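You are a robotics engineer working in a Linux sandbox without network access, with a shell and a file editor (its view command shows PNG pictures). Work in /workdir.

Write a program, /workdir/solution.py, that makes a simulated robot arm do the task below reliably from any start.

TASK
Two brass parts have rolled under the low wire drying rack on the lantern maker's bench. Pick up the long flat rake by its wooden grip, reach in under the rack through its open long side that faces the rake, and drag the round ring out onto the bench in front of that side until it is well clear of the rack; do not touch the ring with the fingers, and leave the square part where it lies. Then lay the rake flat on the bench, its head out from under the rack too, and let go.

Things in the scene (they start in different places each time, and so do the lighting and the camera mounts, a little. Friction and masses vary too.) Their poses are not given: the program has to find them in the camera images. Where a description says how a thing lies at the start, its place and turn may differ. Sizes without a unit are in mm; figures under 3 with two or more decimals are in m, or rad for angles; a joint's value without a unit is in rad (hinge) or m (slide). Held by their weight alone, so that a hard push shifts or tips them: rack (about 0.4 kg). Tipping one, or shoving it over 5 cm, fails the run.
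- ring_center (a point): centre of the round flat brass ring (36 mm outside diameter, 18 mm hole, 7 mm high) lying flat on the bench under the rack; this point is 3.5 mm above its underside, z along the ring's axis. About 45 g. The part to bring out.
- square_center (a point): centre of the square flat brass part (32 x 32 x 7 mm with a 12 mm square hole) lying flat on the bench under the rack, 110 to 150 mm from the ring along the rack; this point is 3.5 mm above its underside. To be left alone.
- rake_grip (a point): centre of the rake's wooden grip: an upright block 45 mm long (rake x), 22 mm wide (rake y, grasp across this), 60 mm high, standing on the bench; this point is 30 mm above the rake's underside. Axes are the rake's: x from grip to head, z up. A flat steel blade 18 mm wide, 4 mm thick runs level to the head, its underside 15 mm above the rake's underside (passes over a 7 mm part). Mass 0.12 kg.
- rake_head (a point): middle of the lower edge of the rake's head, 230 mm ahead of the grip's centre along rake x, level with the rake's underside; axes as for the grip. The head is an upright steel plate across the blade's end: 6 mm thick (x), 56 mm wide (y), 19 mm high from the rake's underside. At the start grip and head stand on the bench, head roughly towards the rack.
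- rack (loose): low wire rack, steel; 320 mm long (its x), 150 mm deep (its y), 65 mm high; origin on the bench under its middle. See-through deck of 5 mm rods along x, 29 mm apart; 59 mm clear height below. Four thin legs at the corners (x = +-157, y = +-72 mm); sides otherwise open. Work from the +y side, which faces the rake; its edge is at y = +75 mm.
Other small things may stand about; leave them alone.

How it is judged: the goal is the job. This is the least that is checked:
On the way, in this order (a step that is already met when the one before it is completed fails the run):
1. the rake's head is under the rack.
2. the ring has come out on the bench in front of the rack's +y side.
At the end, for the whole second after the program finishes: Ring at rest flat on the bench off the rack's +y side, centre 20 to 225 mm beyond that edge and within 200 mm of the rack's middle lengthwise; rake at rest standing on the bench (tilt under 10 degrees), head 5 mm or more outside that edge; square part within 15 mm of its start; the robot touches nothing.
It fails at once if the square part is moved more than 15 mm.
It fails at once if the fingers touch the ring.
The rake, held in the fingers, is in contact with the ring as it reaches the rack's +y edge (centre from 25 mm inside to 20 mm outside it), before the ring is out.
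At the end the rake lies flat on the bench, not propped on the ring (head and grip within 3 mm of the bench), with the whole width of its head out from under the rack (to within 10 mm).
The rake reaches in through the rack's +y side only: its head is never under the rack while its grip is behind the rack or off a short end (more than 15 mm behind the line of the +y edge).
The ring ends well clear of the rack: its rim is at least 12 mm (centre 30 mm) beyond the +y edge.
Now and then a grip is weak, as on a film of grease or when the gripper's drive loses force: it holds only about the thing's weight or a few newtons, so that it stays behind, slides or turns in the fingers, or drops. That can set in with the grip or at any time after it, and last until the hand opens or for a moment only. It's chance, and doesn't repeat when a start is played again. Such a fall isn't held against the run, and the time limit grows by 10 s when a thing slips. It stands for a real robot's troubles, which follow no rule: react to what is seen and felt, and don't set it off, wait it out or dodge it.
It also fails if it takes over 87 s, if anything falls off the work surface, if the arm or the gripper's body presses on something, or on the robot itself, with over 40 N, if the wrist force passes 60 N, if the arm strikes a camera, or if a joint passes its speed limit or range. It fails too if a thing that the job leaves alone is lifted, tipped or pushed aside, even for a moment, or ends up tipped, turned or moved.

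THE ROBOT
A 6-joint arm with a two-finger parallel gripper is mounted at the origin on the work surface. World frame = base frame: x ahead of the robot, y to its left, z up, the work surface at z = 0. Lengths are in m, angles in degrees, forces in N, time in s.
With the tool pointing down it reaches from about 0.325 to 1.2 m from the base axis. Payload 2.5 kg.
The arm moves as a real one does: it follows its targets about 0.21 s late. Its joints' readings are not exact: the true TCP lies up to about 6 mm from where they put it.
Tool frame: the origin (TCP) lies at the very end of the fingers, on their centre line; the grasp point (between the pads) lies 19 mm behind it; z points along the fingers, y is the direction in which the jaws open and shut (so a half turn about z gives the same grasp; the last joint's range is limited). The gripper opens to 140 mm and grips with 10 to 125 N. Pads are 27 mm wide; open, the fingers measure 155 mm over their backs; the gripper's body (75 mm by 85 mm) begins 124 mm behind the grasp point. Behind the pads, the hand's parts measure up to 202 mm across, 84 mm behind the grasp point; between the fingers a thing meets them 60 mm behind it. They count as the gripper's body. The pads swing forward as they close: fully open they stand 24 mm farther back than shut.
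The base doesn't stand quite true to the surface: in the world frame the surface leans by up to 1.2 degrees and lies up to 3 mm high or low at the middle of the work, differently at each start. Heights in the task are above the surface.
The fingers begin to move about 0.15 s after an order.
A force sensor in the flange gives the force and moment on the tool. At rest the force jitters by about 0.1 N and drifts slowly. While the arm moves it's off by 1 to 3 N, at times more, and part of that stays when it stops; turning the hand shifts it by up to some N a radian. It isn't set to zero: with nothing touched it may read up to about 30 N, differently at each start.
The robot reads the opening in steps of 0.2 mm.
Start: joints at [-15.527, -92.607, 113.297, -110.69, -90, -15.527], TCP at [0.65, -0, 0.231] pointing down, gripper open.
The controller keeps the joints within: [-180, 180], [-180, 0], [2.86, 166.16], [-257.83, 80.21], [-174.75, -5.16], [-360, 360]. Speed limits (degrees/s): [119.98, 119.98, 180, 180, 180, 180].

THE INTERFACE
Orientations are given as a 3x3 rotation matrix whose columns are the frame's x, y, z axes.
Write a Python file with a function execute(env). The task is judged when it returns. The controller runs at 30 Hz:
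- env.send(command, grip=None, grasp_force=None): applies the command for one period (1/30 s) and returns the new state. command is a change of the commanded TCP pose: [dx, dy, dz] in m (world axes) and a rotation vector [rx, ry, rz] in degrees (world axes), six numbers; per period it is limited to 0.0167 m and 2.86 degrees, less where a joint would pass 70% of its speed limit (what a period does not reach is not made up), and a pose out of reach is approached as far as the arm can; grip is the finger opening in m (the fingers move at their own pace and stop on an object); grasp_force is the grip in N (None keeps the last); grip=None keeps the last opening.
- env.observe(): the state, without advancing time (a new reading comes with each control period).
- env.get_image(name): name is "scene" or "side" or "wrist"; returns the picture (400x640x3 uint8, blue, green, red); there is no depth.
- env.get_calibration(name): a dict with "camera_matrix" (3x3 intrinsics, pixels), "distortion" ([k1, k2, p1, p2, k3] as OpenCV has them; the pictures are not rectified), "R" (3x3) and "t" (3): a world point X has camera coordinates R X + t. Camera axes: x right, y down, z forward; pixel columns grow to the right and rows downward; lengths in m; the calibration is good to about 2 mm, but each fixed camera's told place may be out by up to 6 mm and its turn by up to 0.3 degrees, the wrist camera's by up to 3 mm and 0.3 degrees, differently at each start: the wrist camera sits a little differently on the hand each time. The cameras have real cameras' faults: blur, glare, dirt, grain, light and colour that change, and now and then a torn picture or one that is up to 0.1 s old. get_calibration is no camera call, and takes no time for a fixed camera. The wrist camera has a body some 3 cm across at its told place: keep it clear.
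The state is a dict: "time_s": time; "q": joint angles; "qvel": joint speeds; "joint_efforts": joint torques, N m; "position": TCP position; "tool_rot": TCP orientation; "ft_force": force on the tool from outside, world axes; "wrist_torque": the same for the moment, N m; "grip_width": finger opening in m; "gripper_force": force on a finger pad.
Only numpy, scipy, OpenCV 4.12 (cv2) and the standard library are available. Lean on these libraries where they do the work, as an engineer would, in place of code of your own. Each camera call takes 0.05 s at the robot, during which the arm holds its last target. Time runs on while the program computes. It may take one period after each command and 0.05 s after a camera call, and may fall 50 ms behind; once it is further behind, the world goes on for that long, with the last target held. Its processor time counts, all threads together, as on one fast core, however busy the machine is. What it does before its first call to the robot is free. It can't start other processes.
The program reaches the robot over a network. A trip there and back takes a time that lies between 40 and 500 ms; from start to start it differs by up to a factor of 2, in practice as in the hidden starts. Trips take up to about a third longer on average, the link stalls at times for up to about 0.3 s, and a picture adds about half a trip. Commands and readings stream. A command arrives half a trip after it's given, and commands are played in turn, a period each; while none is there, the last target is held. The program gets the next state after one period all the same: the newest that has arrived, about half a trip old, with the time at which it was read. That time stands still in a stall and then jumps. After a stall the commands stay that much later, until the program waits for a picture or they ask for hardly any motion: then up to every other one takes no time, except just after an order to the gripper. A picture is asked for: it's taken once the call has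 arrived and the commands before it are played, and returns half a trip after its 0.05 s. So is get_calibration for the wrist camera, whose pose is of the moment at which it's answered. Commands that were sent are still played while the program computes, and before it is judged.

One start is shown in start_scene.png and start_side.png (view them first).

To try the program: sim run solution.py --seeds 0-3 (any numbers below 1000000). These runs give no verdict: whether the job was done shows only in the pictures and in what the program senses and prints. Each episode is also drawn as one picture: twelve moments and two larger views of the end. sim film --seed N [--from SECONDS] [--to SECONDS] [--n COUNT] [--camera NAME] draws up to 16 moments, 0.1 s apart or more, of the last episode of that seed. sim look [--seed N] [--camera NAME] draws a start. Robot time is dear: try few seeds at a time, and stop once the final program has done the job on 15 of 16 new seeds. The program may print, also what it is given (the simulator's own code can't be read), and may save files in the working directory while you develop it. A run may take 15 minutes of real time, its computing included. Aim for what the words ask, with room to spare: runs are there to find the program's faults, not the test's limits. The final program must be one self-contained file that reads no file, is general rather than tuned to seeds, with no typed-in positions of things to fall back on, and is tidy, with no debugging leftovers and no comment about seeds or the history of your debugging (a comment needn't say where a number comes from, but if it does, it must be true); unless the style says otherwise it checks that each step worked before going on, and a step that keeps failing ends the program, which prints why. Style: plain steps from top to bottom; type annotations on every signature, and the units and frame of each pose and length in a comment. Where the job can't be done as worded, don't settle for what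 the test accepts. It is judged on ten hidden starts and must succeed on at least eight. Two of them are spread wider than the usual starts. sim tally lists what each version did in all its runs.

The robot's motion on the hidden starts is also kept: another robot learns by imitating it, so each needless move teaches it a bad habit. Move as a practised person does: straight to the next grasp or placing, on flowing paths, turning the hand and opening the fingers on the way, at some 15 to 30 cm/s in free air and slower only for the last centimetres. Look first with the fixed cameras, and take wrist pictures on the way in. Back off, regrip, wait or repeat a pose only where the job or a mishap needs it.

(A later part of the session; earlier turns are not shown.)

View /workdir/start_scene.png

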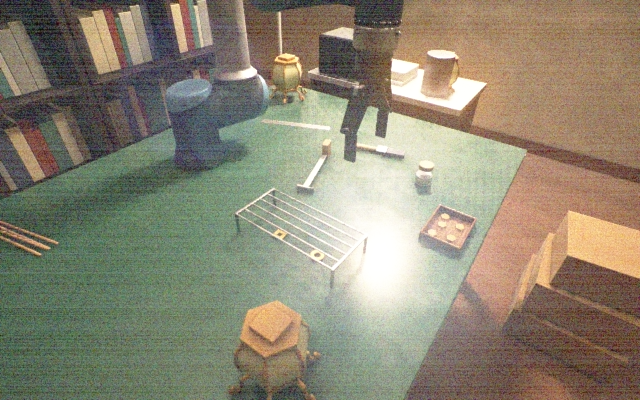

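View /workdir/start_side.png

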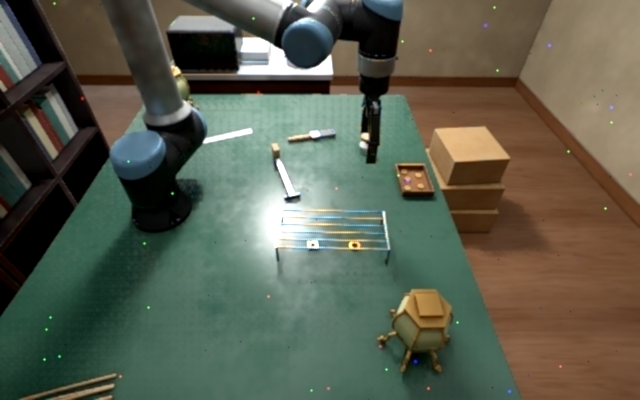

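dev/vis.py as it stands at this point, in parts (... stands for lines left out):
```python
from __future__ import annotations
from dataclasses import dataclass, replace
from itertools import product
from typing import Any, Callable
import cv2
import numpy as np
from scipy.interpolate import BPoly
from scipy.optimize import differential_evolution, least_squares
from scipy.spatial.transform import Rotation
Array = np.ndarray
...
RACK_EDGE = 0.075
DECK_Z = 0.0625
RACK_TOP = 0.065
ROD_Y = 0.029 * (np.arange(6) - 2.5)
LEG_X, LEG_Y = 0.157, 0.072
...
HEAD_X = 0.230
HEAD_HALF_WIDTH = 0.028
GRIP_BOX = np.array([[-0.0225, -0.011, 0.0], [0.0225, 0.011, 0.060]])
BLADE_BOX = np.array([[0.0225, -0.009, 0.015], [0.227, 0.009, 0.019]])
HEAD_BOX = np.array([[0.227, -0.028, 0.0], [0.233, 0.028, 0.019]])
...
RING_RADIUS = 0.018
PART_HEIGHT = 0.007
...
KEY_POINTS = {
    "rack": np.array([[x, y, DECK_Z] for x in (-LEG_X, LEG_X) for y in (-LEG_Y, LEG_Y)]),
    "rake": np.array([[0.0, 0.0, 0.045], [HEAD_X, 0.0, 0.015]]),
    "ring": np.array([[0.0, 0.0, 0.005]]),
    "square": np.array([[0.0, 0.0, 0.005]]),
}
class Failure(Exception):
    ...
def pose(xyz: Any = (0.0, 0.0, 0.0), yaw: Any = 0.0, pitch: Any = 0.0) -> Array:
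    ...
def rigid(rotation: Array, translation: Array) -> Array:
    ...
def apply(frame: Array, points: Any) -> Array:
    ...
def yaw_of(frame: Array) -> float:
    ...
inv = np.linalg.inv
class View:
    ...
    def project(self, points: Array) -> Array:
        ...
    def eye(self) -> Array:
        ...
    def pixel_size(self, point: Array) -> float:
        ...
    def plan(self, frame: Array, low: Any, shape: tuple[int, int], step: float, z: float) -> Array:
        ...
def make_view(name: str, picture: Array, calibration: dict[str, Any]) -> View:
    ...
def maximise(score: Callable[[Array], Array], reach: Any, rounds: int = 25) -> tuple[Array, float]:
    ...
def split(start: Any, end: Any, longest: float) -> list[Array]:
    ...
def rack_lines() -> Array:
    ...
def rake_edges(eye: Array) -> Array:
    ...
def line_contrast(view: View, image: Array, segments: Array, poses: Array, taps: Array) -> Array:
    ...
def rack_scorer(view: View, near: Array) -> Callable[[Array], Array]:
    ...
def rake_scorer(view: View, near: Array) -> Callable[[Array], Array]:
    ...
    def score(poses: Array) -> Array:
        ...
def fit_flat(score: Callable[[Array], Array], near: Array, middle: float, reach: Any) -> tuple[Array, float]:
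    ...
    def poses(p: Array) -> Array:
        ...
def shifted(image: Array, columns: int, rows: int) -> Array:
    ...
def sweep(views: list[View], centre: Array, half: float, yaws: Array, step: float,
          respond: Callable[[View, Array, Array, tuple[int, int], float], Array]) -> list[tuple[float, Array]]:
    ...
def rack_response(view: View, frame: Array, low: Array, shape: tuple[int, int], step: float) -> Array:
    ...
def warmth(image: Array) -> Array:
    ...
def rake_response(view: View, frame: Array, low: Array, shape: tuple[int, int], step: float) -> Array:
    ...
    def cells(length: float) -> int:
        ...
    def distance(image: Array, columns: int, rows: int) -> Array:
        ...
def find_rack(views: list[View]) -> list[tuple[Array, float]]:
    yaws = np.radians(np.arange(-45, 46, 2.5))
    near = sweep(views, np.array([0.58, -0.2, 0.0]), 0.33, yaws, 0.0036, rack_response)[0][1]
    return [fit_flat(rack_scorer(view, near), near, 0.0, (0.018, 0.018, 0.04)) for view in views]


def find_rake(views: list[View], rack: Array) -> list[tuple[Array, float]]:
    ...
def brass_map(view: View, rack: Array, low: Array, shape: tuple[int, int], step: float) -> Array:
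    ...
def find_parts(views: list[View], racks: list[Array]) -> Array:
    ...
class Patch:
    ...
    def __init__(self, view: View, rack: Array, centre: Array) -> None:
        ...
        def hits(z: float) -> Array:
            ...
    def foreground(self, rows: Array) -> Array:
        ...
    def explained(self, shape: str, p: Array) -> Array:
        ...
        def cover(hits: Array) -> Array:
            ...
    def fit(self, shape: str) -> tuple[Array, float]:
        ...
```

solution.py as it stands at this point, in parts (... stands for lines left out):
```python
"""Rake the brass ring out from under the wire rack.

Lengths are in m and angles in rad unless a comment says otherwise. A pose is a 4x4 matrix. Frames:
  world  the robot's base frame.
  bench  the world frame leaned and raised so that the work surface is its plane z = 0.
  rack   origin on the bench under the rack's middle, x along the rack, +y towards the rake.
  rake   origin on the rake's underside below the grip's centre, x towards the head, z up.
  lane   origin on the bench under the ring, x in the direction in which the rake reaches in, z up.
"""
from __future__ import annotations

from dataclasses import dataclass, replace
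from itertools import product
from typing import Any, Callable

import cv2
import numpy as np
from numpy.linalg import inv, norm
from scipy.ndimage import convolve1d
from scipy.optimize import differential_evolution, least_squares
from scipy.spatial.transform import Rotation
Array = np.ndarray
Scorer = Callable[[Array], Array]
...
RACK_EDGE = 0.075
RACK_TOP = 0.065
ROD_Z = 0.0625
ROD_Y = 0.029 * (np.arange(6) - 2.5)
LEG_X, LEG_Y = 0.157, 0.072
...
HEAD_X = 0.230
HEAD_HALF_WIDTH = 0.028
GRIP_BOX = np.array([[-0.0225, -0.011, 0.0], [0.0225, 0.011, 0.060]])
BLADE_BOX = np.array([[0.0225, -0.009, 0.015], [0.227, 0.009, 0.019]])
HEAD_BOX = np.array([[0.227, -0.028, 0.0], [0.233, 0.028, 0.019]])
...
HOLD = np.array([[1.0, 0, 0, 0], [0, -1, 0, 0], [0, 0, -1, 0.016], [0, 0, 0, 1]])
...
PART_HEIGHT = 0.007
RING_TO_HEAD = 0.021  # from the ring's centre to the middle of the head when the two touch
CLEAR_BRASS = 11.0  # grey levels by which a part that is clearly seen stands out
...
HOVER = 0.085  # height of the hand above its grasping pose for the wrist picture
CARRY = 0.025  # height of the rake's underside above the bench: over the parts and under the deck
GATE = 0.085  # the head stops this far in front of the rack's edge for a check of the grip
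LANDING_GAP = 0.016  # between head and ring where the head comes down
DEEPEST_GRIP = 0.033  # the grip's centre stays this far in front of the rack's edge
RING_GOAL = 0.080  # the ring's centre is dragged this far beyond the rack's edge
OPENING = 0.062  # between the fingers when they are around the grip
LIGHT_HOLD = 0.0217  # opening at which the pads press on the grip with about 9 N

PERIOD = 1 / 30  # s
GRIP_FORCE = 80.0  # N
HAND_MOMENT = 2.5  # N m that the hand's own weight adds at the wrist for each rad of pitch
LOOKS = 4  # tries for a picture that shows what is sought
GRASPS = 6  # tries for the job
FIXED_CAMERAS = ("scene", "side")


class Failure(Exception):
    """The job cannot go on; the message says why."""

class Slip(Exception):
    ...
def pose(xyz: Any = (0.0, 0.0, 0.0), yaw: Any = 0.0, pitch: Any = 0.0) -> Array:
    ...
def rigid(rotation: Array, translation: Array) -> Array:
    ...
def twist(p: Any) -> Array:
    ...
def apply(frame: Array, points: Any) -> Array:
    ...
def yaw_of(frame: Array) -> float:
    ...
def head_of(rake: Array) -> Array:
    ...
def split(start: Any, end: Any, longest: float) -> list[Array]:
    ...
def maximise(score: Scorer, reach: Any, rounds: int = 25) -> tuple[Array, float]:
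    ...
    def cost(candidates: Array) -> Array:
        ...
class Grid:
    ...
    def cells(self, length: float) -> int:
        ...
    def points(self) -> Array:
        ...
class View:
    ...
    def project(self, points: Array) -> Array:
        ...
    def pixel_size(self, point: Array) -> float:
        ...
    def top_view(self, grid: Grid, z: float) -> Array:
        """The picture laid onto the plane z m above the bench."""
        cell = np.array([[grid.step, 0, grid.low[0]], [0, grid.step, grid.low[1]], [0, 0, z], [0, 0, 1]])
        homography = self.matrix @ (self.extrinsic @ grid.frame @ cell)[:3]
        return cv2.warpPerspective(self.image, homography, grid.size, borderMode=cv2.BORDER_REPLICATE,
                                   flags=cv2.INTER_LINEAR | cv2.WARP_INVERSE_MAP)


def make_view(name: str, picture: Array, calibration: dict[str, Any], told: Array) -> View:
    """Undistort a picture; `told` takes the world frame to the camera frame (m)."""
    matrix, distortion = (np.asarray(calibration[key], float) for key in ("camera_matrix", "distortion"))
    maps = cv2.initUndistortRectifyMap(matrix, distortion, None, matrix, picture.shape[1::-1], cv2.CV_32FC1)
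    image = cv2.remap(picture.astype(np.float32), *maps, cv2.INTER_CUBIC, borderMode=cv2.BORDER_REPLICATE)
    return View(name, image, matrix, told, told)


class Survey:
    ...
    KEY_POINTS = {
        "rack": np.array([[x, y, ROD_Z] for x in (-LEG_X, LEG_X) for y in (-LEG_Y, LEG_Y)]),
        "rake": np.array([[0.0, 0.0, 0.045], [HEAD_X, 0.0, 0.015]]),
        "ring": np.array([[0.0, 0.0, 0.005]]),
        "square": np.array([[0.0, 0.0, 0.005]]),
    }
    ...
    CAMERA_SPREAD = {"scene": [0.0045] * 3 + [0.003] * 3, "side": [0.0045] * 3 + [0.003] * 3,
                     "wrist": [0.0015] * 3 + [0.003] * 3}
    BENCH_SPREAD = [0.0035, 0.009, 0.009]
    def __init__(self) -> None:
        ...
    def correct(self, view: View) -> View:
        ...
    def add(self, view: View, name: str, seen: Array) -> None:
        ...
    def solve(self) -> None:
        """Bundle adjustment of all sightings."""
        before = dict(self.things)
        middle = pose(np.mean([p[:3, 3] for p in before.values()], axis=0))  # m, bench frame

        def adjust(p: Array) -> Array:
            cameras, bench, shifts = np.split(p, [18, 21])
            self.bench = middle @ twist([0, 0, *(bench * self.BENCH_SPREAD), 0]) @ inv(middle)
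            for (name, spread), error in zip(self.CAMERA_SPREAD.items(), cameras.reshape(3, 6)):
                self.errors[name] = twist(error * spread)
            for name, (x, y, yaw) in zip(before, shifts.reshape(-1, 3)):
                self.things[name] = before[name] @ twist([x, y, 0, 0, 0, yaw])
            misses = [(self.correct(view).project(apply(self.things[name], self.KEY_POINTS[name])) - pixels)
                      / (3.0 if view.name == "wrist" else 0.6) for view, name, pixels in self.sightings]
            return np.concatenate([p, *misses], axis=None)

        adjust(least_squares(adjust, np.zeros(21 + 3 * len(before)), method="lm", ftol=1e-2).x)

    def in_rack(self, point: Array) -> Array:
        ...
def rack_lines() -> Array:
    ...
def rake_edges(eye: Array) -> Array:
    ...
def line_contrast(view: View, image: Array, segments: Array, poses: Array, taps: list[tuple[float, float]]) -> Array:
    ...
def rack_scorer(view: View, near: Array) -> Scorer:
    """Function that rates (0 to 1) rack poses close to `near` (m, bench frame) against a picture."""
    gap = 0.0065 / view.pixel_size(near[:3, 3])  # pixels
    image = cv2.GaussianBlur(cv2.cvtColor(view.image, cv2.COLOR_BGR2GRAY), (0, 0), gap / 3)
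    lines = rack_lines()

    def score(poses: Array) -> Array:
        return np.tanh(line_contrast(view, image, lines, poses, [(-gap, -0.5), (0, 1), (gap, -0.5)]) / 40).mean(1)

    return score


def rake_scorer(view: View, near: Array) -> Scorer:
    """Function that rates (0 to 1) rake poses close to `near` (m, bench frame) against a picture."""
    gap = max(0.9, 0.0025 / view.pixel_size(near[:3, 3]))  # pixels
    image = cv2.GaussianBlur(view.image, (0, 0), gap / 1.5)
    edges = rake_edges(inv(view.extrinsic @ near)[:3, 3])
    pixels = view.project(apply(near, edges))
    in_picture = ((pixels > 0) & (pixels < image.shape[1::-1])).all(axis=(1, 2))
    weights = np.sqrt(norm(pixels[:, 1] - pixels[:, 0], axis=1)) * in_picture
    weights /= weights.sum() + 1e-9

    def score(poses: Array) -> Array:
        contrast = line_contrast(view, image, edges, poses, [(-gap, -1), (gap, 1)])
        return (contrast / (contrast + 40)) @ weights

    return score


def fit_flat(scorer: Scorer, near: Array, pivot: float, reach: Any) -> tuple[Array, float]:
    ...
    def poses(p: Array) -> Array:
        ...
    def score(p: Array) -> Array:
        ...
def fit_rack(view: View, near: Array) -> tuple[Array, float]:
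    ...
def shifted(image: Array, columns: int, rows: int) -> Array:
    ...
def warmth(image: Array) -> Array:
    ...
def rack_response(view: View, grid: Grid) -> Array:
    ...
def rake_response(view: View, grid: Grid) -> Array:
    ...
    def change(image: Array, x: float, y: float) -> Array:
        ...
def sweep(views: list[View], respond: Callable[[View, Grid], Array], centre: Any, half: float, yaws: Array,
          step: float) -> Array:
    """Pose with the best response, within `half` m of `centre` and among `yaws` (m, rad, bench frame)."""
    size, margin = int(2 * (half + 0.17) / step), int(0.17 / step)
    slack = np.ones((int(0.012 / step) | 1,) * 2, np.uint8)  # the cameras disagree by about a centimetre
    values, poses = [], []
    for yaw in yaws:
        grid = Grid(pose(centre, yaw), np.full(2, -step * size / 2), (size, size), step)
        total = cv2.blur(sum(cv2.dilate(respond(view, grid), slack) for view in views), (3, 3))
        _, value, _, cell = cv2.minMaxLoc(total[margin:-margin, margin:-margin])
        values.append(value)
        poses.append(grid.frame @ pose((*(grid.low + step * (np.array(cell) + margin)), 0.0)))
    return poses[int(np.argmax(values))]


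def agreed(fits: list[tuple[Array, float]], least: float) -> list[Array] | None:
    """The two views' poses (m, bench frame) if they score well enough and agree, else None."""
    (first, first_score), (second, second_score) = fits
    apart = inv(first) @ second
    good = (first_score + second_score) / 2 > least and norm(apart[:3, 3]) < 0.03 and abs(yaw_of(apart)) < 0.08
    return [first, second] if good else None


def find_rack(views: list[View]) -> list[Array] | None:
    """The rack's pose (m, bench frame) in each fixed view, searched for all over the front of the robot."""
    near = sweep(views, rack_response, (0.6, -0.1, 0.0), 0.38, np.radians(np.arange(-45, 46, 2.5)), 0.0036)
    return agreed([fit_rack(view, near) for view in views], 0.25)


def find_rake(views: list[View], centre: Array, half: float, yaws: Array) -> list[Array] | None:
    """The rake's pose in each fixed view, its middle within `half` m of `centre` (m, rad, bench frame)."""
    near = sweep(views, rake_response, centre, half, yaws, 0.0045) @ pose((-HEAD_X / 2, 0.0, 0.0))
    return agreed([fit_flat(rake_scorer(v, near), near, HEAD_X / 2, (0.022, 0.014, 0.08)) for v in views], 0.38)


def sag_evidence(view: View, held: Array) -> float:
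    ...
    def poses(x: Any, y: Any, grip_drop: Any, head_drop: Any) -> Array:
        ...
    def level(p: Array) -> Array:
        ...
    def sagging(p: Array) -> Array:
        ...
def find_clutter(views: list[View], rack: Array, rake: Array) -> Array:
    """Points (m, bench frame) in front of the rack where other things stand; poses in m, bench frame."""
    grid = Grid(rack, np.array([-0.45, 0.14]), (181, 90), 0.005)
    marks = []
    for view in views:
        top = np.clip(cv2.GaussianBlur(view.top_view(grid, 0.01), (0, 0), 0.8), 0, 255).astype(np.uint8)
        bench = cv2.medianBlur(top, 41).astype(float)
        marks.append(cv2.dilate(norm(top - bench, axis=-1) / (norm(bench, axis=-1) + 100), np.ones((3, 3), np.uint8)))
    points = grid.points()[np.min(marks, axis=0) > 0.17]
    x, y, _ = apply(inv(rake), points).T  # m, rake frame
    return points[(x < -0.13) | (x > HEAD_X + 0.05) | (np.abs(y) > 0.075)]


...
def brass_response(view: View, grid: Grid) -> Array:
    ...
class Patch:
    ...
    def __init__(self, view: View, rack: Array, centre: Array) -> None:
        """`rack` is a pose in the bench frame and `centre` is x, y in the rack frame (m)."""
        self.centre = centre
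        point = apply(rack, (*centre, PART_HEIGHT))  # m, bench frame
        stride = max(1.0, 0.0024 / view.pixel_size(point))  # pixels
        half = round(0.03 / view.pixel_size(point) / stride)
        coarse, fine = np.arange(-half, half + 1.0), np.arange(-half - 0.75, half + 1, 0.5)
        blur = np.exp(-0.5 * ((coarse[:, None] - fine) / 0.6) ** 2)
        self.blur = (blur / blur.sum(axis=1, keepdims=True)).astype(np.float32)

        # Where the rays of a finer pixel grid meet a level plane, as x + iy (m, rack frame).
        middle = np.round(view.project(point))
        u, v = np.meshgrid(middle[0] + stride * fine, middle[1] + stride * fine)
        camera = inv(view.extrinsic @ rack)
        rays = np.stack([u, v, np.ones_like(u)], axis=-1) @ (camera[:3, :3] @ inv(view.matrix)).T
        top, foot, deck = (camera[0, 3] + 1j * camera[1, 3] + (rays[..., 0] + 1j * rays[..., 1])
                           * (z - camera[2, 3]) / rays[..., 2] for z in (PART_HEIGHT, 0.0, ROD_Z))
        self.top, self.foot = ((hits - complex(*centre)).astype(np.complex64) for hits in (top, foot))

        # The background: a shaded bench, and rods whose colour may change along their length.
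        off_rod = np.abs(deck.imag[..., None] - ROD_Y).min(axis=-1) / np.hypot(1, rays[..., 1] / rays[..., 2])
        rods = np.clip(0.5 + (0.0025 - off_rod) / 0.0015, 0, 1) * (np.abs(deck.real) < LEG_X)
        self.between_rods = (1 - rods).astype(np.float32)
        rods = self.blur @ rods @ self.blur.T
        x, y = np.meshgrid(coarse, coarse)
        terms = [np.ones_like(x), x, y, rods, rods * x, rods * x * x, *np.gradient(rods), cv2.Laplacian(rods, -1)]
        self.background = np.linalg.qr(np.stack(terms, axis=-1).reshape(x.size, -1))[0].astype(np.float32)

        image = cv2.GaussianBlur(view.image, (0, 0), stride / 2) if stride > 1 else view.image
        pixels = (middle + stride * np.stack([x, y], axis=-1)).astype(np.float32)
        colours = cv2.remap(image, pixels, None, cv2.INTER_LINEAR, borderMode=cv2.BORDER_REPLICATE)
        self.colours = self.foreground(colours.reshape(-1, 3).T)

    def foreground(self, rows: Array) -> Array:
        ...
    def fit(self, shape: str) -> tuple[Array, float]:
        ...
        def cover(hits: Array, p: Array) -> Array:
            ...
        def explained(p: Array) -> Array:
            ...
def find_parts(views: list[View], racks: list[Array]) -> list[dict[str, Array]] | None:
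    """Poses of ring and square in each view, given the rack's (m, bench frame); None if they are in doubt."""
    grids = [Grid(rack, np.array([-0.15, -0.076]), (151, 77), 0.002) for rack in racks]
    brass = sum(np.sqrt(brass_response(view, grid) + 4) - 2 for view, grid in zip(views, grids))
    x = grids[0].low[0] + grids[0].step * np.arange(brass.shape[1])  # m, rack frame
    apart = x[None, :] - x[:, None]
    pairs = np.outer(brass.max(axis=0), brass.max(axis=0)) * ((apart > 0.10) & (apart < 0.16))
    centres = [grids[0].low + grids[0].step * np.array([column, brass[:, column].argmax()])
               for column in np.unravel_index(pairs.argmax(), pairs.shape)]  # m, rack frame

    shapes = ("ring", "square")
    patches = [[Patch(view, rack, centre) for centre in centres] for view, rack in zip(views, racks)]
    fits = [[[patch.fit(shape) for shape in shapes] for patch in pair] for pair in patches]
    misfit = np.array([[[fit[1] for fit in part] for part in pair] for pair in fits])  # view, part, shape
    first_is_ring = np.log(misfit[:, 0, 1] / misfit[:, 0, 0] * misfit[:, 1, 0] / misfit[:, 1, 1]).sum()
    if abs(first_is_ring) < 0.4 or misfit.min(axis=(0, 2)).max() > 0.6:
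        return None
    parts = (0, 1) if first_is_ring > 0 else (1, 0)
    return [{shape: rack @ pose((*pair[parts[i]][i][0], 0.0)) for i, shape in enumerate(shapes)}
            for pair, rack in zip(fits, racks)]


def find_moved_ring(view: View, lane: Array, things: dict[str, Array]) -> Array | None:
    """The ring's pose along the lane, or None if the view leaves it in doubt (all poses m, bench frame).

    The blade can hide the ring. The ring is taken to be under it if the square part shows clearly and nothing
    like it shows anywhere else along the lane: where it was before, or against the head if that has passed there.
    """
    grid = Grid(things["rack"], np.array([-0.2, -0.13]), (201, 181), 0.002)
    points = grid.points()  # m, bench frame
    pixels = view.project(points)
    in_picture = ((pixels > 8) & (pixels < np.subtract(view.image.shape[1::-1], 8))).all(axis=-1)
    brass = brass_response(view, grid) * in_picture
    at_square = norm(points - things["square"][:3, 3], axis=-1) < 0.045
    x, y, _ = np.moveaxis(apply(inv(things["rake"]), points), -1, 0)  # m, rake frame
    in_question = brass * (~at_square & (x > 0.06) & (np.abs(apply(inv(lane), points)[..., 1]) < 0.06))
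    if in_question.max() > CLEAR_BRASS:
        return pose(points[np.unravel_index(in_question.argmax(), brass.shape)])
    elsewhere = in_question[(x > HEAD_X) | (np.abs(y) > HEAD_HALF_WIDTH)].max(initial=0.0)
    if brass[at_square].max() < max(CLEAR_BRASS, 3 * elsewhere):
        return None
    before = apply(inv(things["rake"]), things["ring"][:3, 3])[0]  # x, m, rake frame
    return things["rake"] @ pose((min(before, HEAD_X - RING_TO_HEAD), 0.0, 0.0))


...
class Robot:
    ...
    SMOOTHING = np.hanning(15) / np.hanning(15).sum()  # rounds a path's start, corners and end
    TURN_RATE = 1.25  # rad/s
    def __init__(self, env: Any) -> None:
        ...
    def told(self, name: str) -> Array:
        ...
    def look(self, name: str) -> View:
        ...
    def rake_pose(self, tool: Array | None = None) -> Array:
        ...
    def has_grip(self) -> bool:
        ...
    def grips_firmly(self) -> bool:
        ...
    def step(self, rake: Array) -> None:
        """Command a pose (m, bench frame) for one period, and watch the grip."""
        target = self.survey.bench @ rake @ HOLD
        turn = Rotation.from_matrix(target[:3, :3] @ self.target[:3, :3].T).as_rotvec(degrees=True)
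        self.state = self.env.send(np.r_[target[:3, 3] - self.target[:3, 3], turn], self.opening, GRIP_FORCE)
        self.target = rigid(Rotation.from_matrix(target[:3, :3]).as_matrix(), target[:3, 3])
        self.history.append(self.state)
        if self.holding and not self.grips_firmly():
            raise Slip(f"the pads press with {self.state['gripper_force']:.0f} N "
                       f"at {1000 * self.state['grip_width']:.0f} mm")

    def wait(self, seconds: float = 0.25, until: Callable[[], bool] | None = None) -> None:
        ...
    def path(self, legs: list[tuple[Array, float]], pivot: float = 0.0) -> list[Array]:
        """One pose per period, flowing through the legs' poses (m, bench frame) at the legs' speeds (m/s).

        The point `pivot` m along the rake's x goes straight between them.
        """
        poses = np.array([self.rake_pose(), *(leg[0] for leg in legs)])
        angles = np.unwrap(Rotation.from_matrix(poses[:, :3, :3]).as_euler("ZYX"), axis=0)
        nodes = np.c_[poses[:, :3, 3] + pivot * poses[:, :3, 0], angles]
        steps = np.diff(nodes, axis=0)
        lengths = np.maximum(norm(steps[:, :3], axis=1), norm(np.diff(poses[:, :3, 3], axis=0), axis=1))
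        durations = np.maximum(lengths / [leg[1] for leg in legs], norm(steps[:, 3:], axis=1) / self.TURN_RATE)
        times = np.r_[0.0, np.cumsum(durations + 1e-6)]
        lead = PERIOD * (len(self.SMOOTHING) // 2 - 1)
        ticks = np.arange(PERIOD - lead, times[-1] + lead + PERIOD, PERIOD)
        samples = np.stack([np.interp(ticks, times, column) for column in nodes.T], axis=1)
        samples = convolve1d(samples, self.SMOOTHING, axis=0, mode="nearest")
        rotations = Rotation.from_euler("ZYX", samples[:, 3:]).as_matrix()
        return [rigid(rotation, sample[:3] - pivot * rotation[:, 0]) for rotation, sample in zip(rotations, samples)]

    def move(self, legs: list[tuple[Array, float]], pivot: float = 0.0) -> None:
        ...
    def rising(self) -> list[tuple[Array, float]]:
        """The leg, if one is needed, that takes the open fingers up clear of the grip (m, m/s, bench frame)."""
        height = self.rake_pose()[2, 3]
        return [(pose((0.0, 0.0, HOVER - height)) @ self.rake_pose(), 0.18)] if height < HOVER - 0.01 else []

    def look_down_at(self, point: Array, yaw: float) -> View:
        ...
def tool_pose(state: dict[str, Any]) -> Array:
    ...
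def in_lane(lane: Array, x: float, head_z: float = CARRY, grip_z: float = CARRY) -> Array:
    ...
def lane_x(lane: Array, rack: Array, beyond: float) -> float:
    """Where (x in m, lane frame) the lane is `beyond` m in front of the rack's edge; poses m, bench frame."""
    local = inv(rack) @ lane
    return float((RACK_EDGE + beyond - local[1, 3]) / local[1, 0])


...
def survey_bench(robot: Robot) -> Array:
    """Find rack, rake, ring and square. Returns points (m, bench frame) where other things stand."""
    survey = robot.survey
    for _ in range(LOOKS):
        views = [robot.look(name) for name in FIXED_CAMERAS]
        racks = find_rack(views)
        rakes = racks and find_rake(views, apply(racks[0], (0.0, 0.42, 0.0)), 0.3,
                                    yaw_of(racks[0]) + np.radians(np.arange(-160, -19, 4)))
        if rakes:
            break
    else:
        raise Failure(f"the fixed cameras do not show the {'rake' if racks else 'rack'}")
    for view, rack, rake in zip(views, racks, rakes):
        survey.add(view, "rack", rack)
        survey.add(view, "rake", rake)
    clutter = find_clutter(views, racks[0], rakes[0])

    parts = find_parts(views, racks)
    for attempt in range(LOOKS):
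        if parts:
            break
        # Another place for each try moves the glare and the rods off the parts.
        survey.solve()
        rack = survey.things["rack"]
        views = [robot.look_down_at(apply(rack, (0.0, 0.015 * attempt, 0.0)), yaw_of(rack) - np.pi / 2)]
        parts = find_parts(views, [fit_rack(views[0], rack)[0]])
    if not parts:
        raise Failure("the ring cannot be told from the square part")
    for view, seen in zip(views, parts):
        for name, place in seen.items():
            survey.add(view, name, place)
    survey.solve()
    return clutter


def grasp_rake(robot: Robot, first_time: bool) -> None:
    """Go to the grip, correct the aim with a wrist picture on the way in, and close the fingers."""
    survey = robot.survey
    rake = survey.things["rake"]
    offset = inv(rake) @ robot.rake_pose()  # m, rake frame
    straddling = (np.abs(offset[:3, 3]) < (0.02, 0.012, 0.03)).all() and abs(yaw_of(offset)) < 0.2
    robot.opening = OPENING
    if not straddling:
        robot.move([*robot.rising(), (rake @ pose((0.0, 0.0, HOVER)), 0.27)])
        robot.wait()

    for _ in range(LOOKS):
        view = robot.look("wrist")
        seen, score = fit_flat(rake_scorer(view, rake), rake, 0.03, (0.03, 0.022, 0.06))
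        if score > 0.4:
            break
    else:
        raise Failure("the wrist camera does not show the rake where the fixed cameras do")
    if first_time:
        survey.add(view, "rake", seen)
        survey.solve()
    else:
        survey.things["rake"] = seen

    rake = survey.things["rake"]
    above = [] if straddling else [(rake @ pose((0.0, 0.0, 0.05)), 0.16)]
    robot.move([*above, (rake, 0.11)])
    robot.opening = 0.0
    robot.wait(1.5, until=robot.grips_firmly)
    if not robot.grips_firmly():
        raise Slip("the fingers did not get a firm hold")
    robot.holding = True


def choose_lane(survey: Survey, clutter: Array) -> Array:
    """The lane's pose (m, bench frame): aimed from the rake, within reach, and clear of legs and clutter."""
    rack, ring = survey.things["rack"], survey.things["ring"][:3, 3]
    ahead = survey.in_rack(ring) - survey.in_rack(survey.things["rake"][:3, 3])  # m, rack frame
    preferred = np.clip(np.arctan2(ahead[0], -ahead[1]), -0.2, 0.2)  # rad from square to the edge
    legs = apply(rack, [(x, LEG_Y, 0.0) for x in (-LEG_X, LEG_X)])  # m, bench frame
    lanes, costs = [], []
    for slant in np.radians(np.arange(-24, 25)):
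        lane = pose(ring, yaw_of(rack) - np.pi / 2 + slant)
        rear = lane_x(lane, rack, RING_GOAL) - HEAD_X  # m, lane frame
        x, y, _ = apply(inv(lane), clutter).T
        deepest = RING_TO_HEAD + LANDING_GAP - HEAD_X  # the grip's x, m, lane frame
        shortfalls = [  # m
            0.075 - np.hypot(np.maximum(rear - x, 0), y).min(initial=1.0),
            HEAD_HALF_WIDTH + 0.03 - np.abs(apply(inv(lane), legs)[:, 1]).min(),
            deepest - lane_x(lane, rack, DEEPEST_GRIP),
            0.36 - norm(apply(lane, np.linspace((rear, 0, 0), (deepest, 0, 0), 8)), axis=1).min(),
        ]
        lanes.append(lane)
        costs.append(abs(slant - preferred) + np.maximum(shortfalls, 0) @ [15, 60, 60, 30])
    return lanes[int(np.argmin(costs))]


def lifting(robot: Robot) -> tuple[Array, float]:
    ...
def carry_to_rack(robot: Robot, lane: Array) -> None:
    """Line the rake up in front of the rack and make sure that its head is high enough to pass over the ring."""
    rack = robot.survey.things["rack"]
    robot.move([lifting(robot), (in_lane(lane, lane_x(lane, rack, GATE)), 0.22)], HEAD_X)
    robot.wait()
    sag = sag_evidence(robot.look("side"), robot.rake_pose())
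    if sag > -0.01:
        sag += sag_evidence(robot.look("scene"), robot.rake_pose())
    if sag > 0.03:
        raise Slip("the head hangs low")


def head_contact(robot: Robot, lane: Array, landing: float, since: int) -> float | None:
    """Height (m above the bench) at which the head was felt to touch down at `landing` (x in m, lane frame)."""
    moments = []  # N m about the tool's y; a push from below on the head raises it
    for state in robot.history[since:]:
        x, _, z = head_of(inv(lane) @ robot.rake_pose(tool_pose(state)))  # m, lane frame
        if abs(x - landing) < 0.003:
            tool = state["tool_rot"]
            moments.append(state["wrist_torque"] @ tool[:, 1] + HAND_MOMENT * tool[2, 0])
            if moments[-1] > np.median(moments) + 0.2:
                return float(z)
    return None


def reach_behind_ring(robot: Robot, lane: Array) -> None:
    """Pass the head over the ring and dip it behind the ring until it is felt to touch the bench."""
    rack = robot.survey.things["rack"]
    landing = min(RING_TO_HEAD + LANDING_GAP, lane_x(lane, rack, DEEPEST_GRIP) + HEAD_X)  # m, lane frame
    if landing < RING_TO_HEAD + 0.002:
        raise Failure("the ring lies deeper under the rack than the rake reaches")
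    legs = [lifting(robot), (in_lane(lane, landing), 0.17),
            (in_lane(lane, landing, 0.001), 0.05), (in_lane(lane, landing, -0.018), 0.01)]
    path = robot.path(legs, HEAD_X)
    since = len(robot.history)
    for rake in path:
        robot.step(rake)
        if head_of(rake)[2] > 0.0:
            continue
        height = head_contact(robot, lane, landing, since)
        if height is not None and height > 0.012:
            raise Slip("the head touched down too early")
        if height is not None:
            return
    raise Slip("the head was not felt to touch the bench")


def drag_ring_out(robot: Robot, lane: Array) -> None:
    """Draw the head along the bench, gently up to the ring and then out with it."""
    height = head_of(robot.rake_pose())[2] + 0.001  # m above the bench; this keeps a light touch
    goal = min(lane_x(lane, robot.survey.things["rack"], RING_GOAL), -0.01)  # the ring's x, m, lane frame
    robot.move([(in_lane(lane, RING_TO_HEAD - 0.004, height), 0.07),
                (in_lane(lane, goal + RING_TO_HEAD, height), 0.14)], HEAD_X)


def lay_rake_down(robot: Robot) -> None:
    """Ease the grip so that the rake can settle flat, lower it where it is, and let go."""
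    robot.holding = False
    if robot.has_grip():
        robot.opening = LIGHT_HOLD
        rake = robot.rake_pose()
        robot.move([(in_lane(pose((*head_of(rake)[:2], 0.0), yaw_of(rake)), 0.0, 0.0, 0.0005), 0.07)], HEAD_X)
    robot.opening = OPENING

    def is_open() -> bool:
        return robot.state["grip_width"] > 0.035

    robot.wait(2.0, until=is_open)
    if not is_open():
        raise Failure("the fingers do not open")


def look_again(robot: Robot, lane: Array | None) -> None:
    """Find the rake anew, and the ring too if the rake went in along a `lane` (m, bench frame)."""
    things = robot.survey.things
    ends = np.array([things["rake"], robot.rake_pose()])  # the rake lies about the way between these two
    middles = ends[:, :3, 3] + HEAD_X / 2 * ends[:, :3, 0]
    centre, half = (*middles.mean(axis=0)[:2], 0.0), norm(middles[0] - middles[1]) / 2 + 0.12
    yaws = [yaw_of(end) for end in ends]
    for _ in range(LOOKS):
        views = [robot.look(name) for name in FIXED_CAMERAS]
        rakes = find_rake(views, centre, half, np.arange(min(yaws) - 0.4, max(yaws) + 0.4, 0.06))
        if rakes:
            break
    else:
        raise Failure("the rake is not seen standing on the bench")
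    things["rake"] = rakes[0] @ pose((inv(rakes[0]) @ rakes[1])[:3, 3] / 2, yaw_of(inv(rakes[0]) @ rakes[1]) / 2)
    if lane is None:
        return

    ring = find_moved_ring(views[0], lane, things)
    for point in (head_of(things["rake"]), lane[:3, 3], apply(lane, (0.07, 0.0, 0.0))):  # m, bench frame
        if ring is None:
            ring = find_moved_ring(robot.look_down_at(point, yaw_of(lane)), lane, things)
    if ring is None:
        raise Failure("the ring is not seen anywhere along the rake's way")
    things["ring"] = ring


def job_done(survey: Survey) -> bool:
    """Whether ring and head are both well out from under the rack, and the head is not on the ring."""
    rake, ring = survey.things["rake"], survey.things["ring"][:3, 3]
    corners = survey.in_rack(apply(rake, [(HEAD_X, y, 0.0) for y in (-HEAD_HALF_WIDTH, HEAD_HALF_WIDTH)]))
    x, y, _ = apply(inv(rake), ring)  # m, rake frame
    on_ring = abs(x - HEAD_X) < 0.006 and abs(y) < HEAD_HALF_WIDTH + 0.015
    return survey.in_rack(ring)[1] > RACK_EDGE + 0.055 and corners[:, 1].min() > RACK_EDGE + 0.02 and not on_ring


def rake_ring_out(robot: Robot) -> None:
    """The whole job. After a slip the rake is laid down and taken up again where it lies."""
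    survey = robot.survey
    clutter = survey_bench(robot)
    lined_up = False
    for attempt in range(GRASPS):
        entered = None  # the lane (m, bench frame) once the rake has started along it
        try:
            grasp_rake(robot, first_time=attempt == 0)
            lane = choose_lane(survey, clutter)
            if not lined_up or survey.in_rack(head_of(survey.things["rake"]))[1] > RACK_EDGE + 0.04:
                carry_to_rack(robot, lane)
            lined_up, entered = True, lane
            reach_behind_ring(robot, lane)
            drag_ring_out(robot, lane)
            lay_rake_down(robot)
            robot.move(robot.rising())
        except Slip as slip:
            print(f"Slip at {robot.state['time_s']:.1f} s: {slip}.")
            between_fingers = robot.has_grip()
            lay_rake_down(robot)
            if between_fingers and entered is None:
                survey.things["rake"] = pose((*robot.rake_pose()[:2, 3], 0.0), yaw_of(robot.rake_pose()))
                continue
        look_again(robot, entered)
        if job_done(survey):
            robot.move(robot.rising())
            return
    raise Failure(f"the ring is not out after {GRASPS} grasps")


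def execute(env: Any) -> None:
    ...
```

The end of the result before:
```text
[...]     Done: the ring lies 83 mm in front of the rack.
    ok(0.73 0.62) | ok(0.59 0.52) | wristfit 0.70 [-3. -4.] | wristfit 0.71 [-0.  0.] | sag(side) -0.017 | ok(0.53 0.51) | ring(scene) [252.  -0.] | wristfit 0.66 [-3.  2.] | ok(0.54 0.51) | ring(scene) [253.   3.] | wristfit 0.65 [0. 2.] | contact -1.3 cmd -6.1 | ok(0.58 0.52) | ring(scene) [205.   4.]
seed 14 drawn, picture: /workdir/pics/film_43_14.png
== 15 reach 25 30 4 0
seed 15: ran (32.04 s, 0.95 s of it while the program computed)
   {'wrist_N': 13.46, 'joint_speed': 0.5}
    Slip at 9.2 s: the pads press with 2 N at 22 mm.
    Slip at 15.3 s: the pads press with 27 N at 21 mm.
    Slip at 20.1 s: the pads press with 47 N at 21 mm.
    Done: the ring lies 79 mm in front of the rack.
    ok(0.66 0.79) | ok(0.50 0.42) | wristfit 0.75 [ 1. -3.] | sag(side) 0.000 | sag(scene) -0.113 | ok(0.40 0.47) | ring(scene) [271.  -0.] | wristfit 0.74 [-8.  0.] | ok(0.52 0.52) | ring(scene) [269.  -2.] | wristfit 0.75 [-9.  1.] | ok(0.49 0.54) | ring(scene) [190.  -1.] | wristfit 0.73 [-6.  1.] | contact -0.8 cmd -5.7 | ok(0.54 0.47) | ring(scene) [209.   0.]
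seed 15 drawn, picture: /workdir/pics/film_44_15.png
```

```bash
cd /workdir; python3 - <<'E'
s=open('solution.py').read()
def rep(a,b,n=1):
    global s
    assert s.count(a)==n,(a,s.count(a))
    s=s.replace(a,b)
rep("GRASPS = 6","GRASPS = 8")
rep("for v in views], 0.38)","for v in views], 0.33)")
B="  # m, bench frame"
for line,c in [
 ("        before = dict(self.things)\n",B),
 ("    lines = rack_lines()\n","  # m, rack frame"),
 ("    edges = rake_edges(inv(view.extrinsic @ near)[:3, 3])\n","  # m, rake frame"),
 ("    values, poses = [], []\n","  # poses in m, bench frame"),
 ("    apart = inv(first) @ second\n","  # m, in the first pose's frame"),
 ("    grid = Grid(rack, np.array([-0.45, 0.14]), (181, 90), 0.005)\n","  # m, rack frame"),
 ("    points = grid.points()[np.min(marks, axis=0) > 0.17]\n",B),
 ("        camera = inv(view.extrinsic @ rack)\n","  # m, rack frame"),
 ("    grids = [Grid(rack, np.array([-0.15, -0.076]), (151, 77), 0.002) for rack in racks]\n","  # m, rack frame"),
 ("    apart = x[None, :] - x[:, None]\n","  # m"),
 ('    grid = Grid(things["rack"], np.array([-0.2, -0.13]), (201, 181), 0.002)\n',"  # m, rack frame"),
 ("        target = self.survey.bench @ rake @ HOLD\n","  # the tool, m, world frame"),
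 ("        poses = np.array([self.rake_pose(), *(leg[0] for leg in legs)])\n",B),
 ("        nodes = np.c_[poses[:, :3, 3] + pivot * poses[:, :3, 0], angles]\n","  # m and rad, bench frame"),
 ("        times = np.r_[0.0, np.cumsum(durations + 1e-6)]\n","  # s"),
 ("        lead = PERIOD * (len(self.SMOOTHING) // 2 - 1)\n","  # s"),
 ("        height = self.rake_pose()[2, 3]\n",B),
 ("    local = inv(rack) @ lane\n","  # m, rack frame"),
 ("        racks = find_rack(views)\n","  # one pose for each view, like `rakes`; m, bench frame"),
 ("    parts = find_parts(views, racks)\n",B),
 ('        rack = survey.things["rack"]\n',B),
 ('    rack, ring = survey.things["rack"], survey.things["ring"][:3, 3]\n',B),
 ("        lane = pose(ring, yaw_of(rack) - np.pi / 2 + slant)\n",B),
 ("        x, y, _ = apply(inv(lane), clutter).T\n","  # m, lane frame"),
 ("        rake = robot.rake_pose()\n",B),
 ("        height = head_contact(robot, lane, landing, since)\n","  # m above the bench"),
 ('    rake, ring = survey.things["rake"], survey.things["ring"][:3, 3]\n',B),
 ("    ring = find_moved_ring(views[0], lane, things)\n",B),
 ("    clutter = survey_bench(robot)\n",B),
 ("            lane = choose_lane(survey, clutter)\n",B),
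 ('    things = robot.survey.things\n',B),
 ("    yaws = [yaw_of(end) for end in ends]\n","  # rad, bench frame"),
]: rep(line,line[:-1]+c+"\n")
rep('    rake = survey.things["rake"]\n','    rake = survey.things["rake"]'+B+'\n',2)
rep('    rack = robot.survey.things["rack"]\n','    rack = robot.survey.things["rack"]'+B+'\n',2)
rep('''    ends = np.array([things["rake"], robot.rake_pose()])  # the rake lies about the way between these two
''','''    # The rake lies about the way from where it was grasped to where the hand is (m, bench frame).
    ends = np.array([things["rake"], robot.rake_pose()])
''')
rep('''    things["rake"] = rakes[0] @ pose((inv(rakes[0]) @ rakes[1])[:3, 3] / 2, yaw_of(inv(rakes[0]) @ rakes[1]) / 2)
''','''    apart = inv(rakes[0]) @ rakes[1]  # m, rake frame
    things["rake"] = rakes[0] @ pose(apart[:3, 3] / 2, yaw_of(apart) / 2)
''')
rep('''    corners = survey.in_rack(apply(rake, [(HEAD_X, y, 0.0) for y in (-HEAD_HALF_WIDTH, HEAD_HALF_WIDTH)]))
''','''    corners = apply(rake, [(HEAD_X, y, 0.0) for y in (-HEAD_HALF_WIDTH, HEAD_HALF_WIDTH)])  # m, bench frame
    ring_out = survey.in_rack(ring)[1] - RACK_EDGE  # m, rack frame
    head_out = survey.in_rack(corners)[:, 1].min() - RACK_EDGE  # m, rack frame
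''')
rep("survey.in_rack(ring)[1] > RACK_EDGE + 0.055 and corners[:, 1].min() > RACK_EDGE + 0.02 and","ring_out > 0.055 and head_out > 0.02 and")
rep('''    legs = [lifting(robot), (in_lane(lane, landing), 0.17),''','''    # Poses (m, bench frame) and speeds (m/s). The hand pitches to dip the head, so the grip stays clear of the bench.
    legs = [lifting(robot), (in_lane(lane, landing), 0.17),''')
rep('''  lane   origin on the bench under the ring, x in the direction in which the rake reaches in, z up.
''','''  lane   origin on the bench under the ring, x in the direction in which the rake reaches in, z up.
A move is a list of legs, each a pose of the rake (m, bench frame) and the speed towards it (m/s).
''')
rep("# Poses (m, bench frame) and speeds (m/s). The hand pitches","# The hand pitches")
rep('''    legs = apply(rack, [(x, LEG_Y, 0.0) for x in (-LEG_X, LEG_X)])  # m''','''    feet = apply(rack, [(x, LEG_Y, 0.0) for x in (-LEG_X, LEG_X)])  # m''')
rep("np.abs(apply(inv(lane), legs)[:, 1])","np.abs(apply(inv(lane), feet)[:, 1])")
rep("and clear of legs and clutter","clear of the rack's feet and of clutter")
rep("        shortfalls = [  # m\n","        shortfalls = [  # m: in room beside clutter, the rack's feet, its edge and the robot's base\n")
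rep('''    near = sweep(views, rack_response, (0.6, -0.1, 0.0), 0.38, np.radians(np.arange(-45, 46, 2.5)), 0.0036)
''','''    yaws = np.radians(np.arange(-45, 46, 2.5))
    near = sweep(views, rack_response, (0.6, -0.1, 0.0), 0.38, yaws, 0.0036)  # m, bench frame
''')
rep("@ pose((-HEAD_X / 2, 0.0, 0.0))\n","@ pose((-HEAD_X / 2, 0.0, 0.0))  # m, bench frame\n")
rep("def make_view(name: str, picture: Array, calibration: dict[str, Any], told: Array) -> View:","def make_view(name: str, picture: Array, calibration: dict[str, Any], told: Array) -> View:")
open('solution.py','w').write(s)
E
awk 'length>120' solution.py; sed -n '/- The steps/,$p' solution.py; python3 - <<'E'
import ast
t=ast.parse(open('/workdir/solution.py').read())
for n in ast.walk(t):
    if isinstance(n,ast.Lambda): print('lambda',n.lineno)
    if isinstance(n,ast.FunctionDef) and (n.returns is None or any(a.annotation is None and a.arg!='self' for a in n.args.args)): print(n.name)
E
wc -l solution.py; sim run solution.py --seeds 100-107 --film | sed 's/peaks (.*limit)://' | grep -v printed:
```

```text
# ---------------------------------------------------------------- The steps


def survey_bench(robot: Robot) -> Array:
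    """Find rack, rake, ring and square. Returns points (m, bench frame) where other things stand."""
    survey = robot.survey
    for _ in range(LOOKS):
        views = [robot.look(name) for name in FIXED_CAMERAS]
        racks = find_rack(views)  # one pose for each view, like `rakes`; m, bench frame
        rakes = racks and find_rake(views, apply(racks[0], (0.0, 0.42, 0.0)), 0.3,
                                    yaw_of(racks[0]) + np.radians(np.arange(-160, -19, 4)))
        if rakes:
            break
    else:
        raise Failure(f"the fixed cameras do not show the {'rake' if racks else 'rack'}")
    for view, rack, rake in zip(views, racks, rakes):
        survey.add(view, "rack", rack)
        survey.add(view, "rake", rake)
    clutter = find_clutter(views, racks[0], rakes[0])

    parts = find_parts(views, racks)  # m, bench frame
    for attempt in range(LOOKS):
        if parts:
            break
        # Another place for each try moves the glare and the rods off the parts.
        survey.solve()
        rack = survey.things["rack"]  # m, bench frame
        views = [robot.look_down_at(apply(rack, (0.0, 0.015 * attempt, 0.0)), yaw_of(rack) - np.pi / 2)]
        parts = find_parts(views, [fit_rack(views[0], rack)[0]])
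    if not parts:
        raise Failure("the ring cannot be told from the square part")
    for view, seen in zip(views, parts):
        for name, place in seen.items():
            survey.add(view, name, place)
    survey.solve()
    return clutter


def grasp_rake(robot: Robot, first_time: bool) -> None:
    """Go to the grip, correct the aim with a wrist picture on the way in, and close the fingers."""
    survey = robot.survey
    rake = survey.things["rake"]  # m, bench frame
    offset = inv(rake) @ robot.rake_pose()  # m, rake frame
    straddling = (np.abs(offset[:3, 3]) < (0.02, 0.012, 0.03)).all() and abs(yaw_of(offset)) < 0.2
    robot.opening = OPENING
    if not straddling:
        robot.move([*robot.rising(), (rake @ pose((0.0, 0.0, HOVER)), 0.27)])
        robot.wait()

    for _ in range(LOOKS):
        view = robot.look("wrist")
        seen, score = fit_flat(rake_scorer(view, rake), rake, 0.03, (0.03, 0.022, 0.06))
        if score > 0.4:
            break
    else:
        raise Failure("the wrist camera does not show the rake where the fixed cameras do")
    if first_time:
        survey.add(view, "rake", seen)
        survey.solve()
    else:
        survey.things["rake"] = seen

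    rake = survey.things["rake"]  # m, bench frame
    above = [] if straddling else [(rake @ pose((0.0, 0.0, 0.05)), 0.16)]
    robot.move([*above, (rake, 0.11)])
    robot.opening = 0.0
    robot.wait(1.5, until=robot.grips_firmly)
    if not robot.grips_firmly():
        raise Slip("the fingers did not get a firm hold")
    robot.holding = True


def choose_lane(survey: Survey, clutter: Array) -> Array:
    """The lane's pose (m, bench frame): aimed from the rake, within reach, clear of the rack's feet and of clutter."""
    rack, ring = survey.things["rack"], survey.things["ring"][:3, 3]  # m, bench frame
    ahead = survey.in_rack(ring) - survey.in_rack(survey.things["rake"][:3, 3])  # m, rack frame
    preferred = np.clip(np.arctan2(ahead[0], -ahead[1]), -0.2, 0.2)  # rad from square to the edge
    feet = apply(rack, [(x, LEG_Y, 0.0) for x in (-LEG_X, LEG_X)])  # m, bench frame
    lanes, costs = [], []
    for slant in np.radians(np.arange(-24, 25)):
        lane = pose(ring, yaw_of(rack) - np.pi / 2 + slant)  # m, bench frame
        rear = lane_x(lane, rack, RING_GOAL) - HEAD_X  # m, lane frame
        x, y, _ = apply(inv(lane), clutter).T  # m, lane frame
        deepest = RING_TO_HEAD + LANDING_GAP - HEAD_X  # the grip's x, m, lane frame
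        shortfalls = [  # m: in room beside clutter, the rack's feet, its edge and the robot's base
            0.075 - np.hypot(np.maximum(rear - x, 0), y).min(initial=1.0),
            HEAD_HALF_WIDTH + 0.03 - np.abs(apply(inv(lane), feet)[:, 1]).min(),
            deepest - lane_x(lane, rack, DEEPEST_GRIP),
            0.36 - norm(apply(lane, np.linspace((rear, 0, 0), (deepest, 0, 0), 8)), axis=1).min(),
        ]
        lanes.append(lane)
        costs.append(abs(slant - preferred) + np.maximum(shortfalls, 0) @ [15, 60, 60, 30])
    return lanes[int(np.argmin(costs))]


def lifting(robot: Robot) -> tuple[Array, float]:
    """The leg that takes the rake straight up to carrying height (m, m/s, bench frame)."""
    return pose((0.0, 0.0, CARRY - robot.rake_pose()[2, 3])) @ robot.rake_pose(), 0.1


def carry_to_rack(robot: Robot, lane: Array) -> None:
    """Line the rake up in front of the rack and make sure that its head is high enough to pass over the ring."""
    rack = robot.survey.things["rack"]  # m, bench frame
    robot.move([lifting(robot), (in_lane(lane, lane_x(lane, rack, GATE)), 0.22)], HEAD_X)
    robot.wait()
    sag = sag_evidence(robot.look("side"), robot.rake_pose())
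    if sag > -0.01:
        sag += sag_evidence(robot.look("scene"), robot.rake_pose())
    if sag > 0.03:
        raise Slip("the head hangs low")


def head_contact(robot: Robot, lane: Array, landing: float, since: int) -> float | None:
    """Height (m above the bench) at which the head was felt to touch down at `landing` (x in m, lane frame)."""
    moments = []  # N m about the tool's y; a push from below on the head raises it
    for state in robot.history[since:]:
        x, _, z = head_of(inv(lane) @ robot.rake_pose(tool_pose(state)))  # m, lane frame
        if abs(x - landing) < 0.003:
            tool = state["tool_rot"]
            moments.append(state["wrist_torque"] @ tool[:, 1] + HAND_MOMENT * tool[2, 0])
            if moments[-1] > np.median(moments) + 0.2:
                return float(z)
    return None


def reach_behind_ring(robot: Robot, lane: Array) -> None:
    """Pass the head over the ring and dip it behind the ring until it is felt to touch the bench."""
    rack = robot.survey.things["rack"]  # m, bench frame
    landing = min(RING_TO_HEAD + LANDING_GAP, lane_x(lane, rack, DEEPEST_GRIP) + HEAD_X)  # m, lane frame
    if landing < RING_TO_HEAD + 0.002:
        raise Failure("the ring lies deeper under the rack than the rake reaches")
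    # The hand pitches to dip the head, so the grip stays clear of the bench.
    legs = [lifting(robot), (in_lane(lane, landing), 0.17),
            (in_lane(lane, landing, 0.001), 0.05), (in_lane(lane, landing, -0.018), 0.01)]
    path = robot.path(legs, HEAD_X)
    since = len(robot.history)
    for rake in path:
        robot.step(rake)
        if head_of(rake)[2] > 0.0:
            continue
        height = head_contact(robot, lane, landing, since)  # m above the bench
        if height is not None and height > 0.012:
            raise Slip("the head touched down too early")
        if height is not None:
            return
    raise Slip("the head was not felt to touch the bench")


def drag_ring_out(robot: Robot, lane: Array) -> None:
    """Draw the head along the bench, gently up to the ring and then out with it."""
    height = head_of(robot.rake_pose())[2] + 0.001  # m above the bench; this keeps a light touch
    goal = min(lane_x(lane, robot.survey.things["rack"], RING_GOAL), -0.01)  # the ring's x, m, lane frame
    robot.move([(in_lane(lane, RING_TO_HEAD - 0.004, height), 0.07),
                (in_lane(lane, goal + RING_TO_HEAD, height), 0.14)], HEAD_X)


def lay_rake_down(robot: Robot) -> None:
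    """Ease the grip so that the rake can settle flat, lower it where it is, and let go."""
    robot.holding = False
    if robot.has_grip():
        robot.opening = LIGHT_HOLD
        rake = robot.rake_pose()  # m, bench frame
        robot.move([(in_lane(pose((*head_of(rake)[:2], 0.0), yaw_of(rake)), 0.0, 0.0, 0.0005), 0.07)], HEAD_X)
    robot.opening = OPENING

    def is_open() -> bool:
        return robot.state["grip_width"] > 0.035

    robot.wait(2.0, until=is_open)
    if not is_open():
        raise Failure("the fingers do not open")


def look_again(robot: Robot, lane: Array | None) -> None:
    """Find the rake anew, and the ring too if the rake went in along a `lane` (m, bench frame)."""
    things = robot.survey.things  # m, bench frame
    # The rake lies about the way from where it was grasped to where the hand is (m, bench frame).
    ends = np.array([things["rake"], robot.rake_pose()])
    middles = ends[:, :3, 3] + HEAD_X / 2 * ends[:, :3, 0]
    centre, half = (*middles.mean(axis=0)[:2], 0.0), norm(middles[0] - middles[1]) / 2 + 0.12
    yaws = [yaw_of(end) for end in ends]  # rad, bench frame
    for _ in range(LOOKS):
        views = [robot.look(name) for name in FIXED_CAMERAS]
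        rakes = find_rake(views, centre, half, np.arange(min(yaws) - 0.4, max(yaws) + 0.4, 0.06))
        if rakes:
            break
    else:
        raise Failure("the rake is not seen standing on the bench")
    apart = inv(rakes[0]) @ rakes[1]  # m, rake frame
    things["rake"] = rakes[0] @ pose(apart[:3, 3] / 2, yaw_of(apart) / 2)
    if lane is None:
        return

    ring = find_moved_ring(views[0], lane, things)  # m, bench frame
    for point in (head_of(things["rake"]), lane[:3, 3], apply(lane, (0.07, 0.0, 0.0))):  # m, bench frame
        if ring is None:
            ring = find_moved_ring(robot.look_down_at(point, yaw_of(lane)), lane, things)
    if ring is None:
        raise Failure("the ring is not seen anywhere along the rake's way")
    things["ring"] = ring


def job_done(survey: Survey) -> bool:
    """Whether ring and head are both well out from under the rack, and the head is not on the ring."""
    rake, ring = survey.things["rake"], survey.things["ring"][:3, 3]  # m, bench frame
    corners = apply(rake, [(HEAD_X, y, 0.0) for y in (-HEAD_HALF_WIDTH, HEAD_HALF_WIDTH)])  # m, bench frame
    ring_out = survey.in_rack(ring)[1] - RACK_EDGE  # m, rack frame
    head_out = survey.in_rack(corners)[:, 1].min() - RACK_EDGE  # m, rack frame
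    x, y, _ = apply(inv(rake), ring)  # m, rake frame
    on_ring = abs(x - HEAD_X) < 0.006 and abs(y) < HEAD_HALF_WIDTH + 0.015
    return ring_out > 0.055 and head_out > 0.02 and not on_ring


def rake_ring_out(robot: Robot) -> None:
    """The whole job. After a slip the rake is laid down and taken up again where it lies."""
    survey = robot.survey
    clutter = survey_bench(robot)  # m, bench frame
    lined_up = False
    for attempt in range(GRASPS):
        entered = None  # the lane (m, bench frame) once the rake has started along it
        try:
            grasp_rake(robot, first_time=attempt == 0)
            lane = choose_lane(survey, clutter)  # m, bench frame
            if not lined_up or survey.in_rack(head_of(survey.things["rake"]))[1] > RACK_EDGE + 0.04:
                carry_to_rack(robot, lane)
            lined_up, entered = True, lane
            reach_behind_ring(robot, lane)
            drag_ring_out(robot, lane)
            lay_rake_down(robot)
            robot.move(robot.rising())
        except Slip as slip:
            print(f"Slip at {robot.state['time_s']:.1f} s: {slip}.")
            between_fingers = robot.has_grip()
            lay_rake_down(robot)
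            if between_fingers and entered is None:
                survey.things["rake"] = pose((*robot.rake_pose()[:2, 3], 0.0), yaw_of(robot.rake_pose()))
                continue
        look_again(robot, entered)
        if job_done(survey):
            robot.move(robot.rising())
            return
    raise Failure(f"the ring is not out after {GRASPS} grasps")


def execute(env: Any) -> None:
    """Do the job and print how it ended."""
    cv2.setNumThreads(1)
    robot = Robot(env)
    try:
        rake_ring_out(robot)
    except Failure as failure:
        print(f"Stopped: {failure}.")
        if robot.holding:
            lay_rake_down(robot)
        return
    beyond = robot.survey.in_rack(robot.survey.things["ring"][:3, 3])[1] - RACK_EDGE  # m
    print(f"Done: the ring lies {1000 * beyond:.0f} mm in front of the rack.")
932 solution.py
seed 100: ran (22.63 s, 0.72 s of it while the program computed)
   {'wrist_N': 26.35, 'joint_speed': 0.34}
    Slip at 6.0 s: the pads press with 56 N at 21 mm.
    Slip at 8.8 s: the pads press with 56 N at 21 mm.
    Done: the ring lies 75 mm in front of the rack.
seed 101: ran (17.14 s, 0.66 s of it while the program computed)
   {'wrist_N': 12.6, 'joint_speed': 0.48}
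    Done: the ring lies 84 mm in front of the rack.
seed 102: ran (17.71 s, 0.69 s of it while the program computed)
   {'wrist_N': 11.24, 'joint_speed': 0.46}
    Done: the ring lies 87 mm in front of the rack.
seed 103: ran (19.58 s, 0.69 s of it while the program computed)
   {'wrist_N': 14.25, 'joint_speed': 0.42}
    Done: the ring lies 83 mm in front of the rack.
seed 104: ran (15.96 s, 0.69 s of it while the program computed)
   {'wrist_N': 9.83, 'joint_speed': 0.45}
    Done: the ring lies 83 mm in front of the rack.
seed 105: ran (18.03 s, 0.66 s of it while the program computed)
   {'wrist_N': 9.67, 'joint_speed': 0.52}
    Done: the ring lies 85 mm in front of the rack.
seed 106: ran (17.62 s, 0.62 s of it while the program computed)
   {'wrist_N': 12.86, 'joint_speed': 0.49}
    Done: the ring lies 89 mm in front of the rack.
seed 107: ran (17.04 s, 0.65 s of it while the program computed)
   {'wrist_N': 12.31, 'joint_speed': 0.43}
    Done: the ring lies 82 mm in front of the rack.
seed 100 drawn, picture: /workdir/pics/film_52_100.png
seed 101 drawn, picture: /workdir/pics/film_52_101.png
seed 102 drawn, picture: /workdir/pics/film_52_102.png
seed 103 drawn, picture: /workdir/pics/film_52_103.png
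seed 104 drawn, picture: /workdir/pics/film_52_104.png
seed 105 drawn, picture: /workdir/pics/film_52_105.png
seed 106 drawn, picture: /workdir/pics/film_52_106.png
seed 107 drawn, picture: /workdir/pics/film_52_107.png
8 run
```

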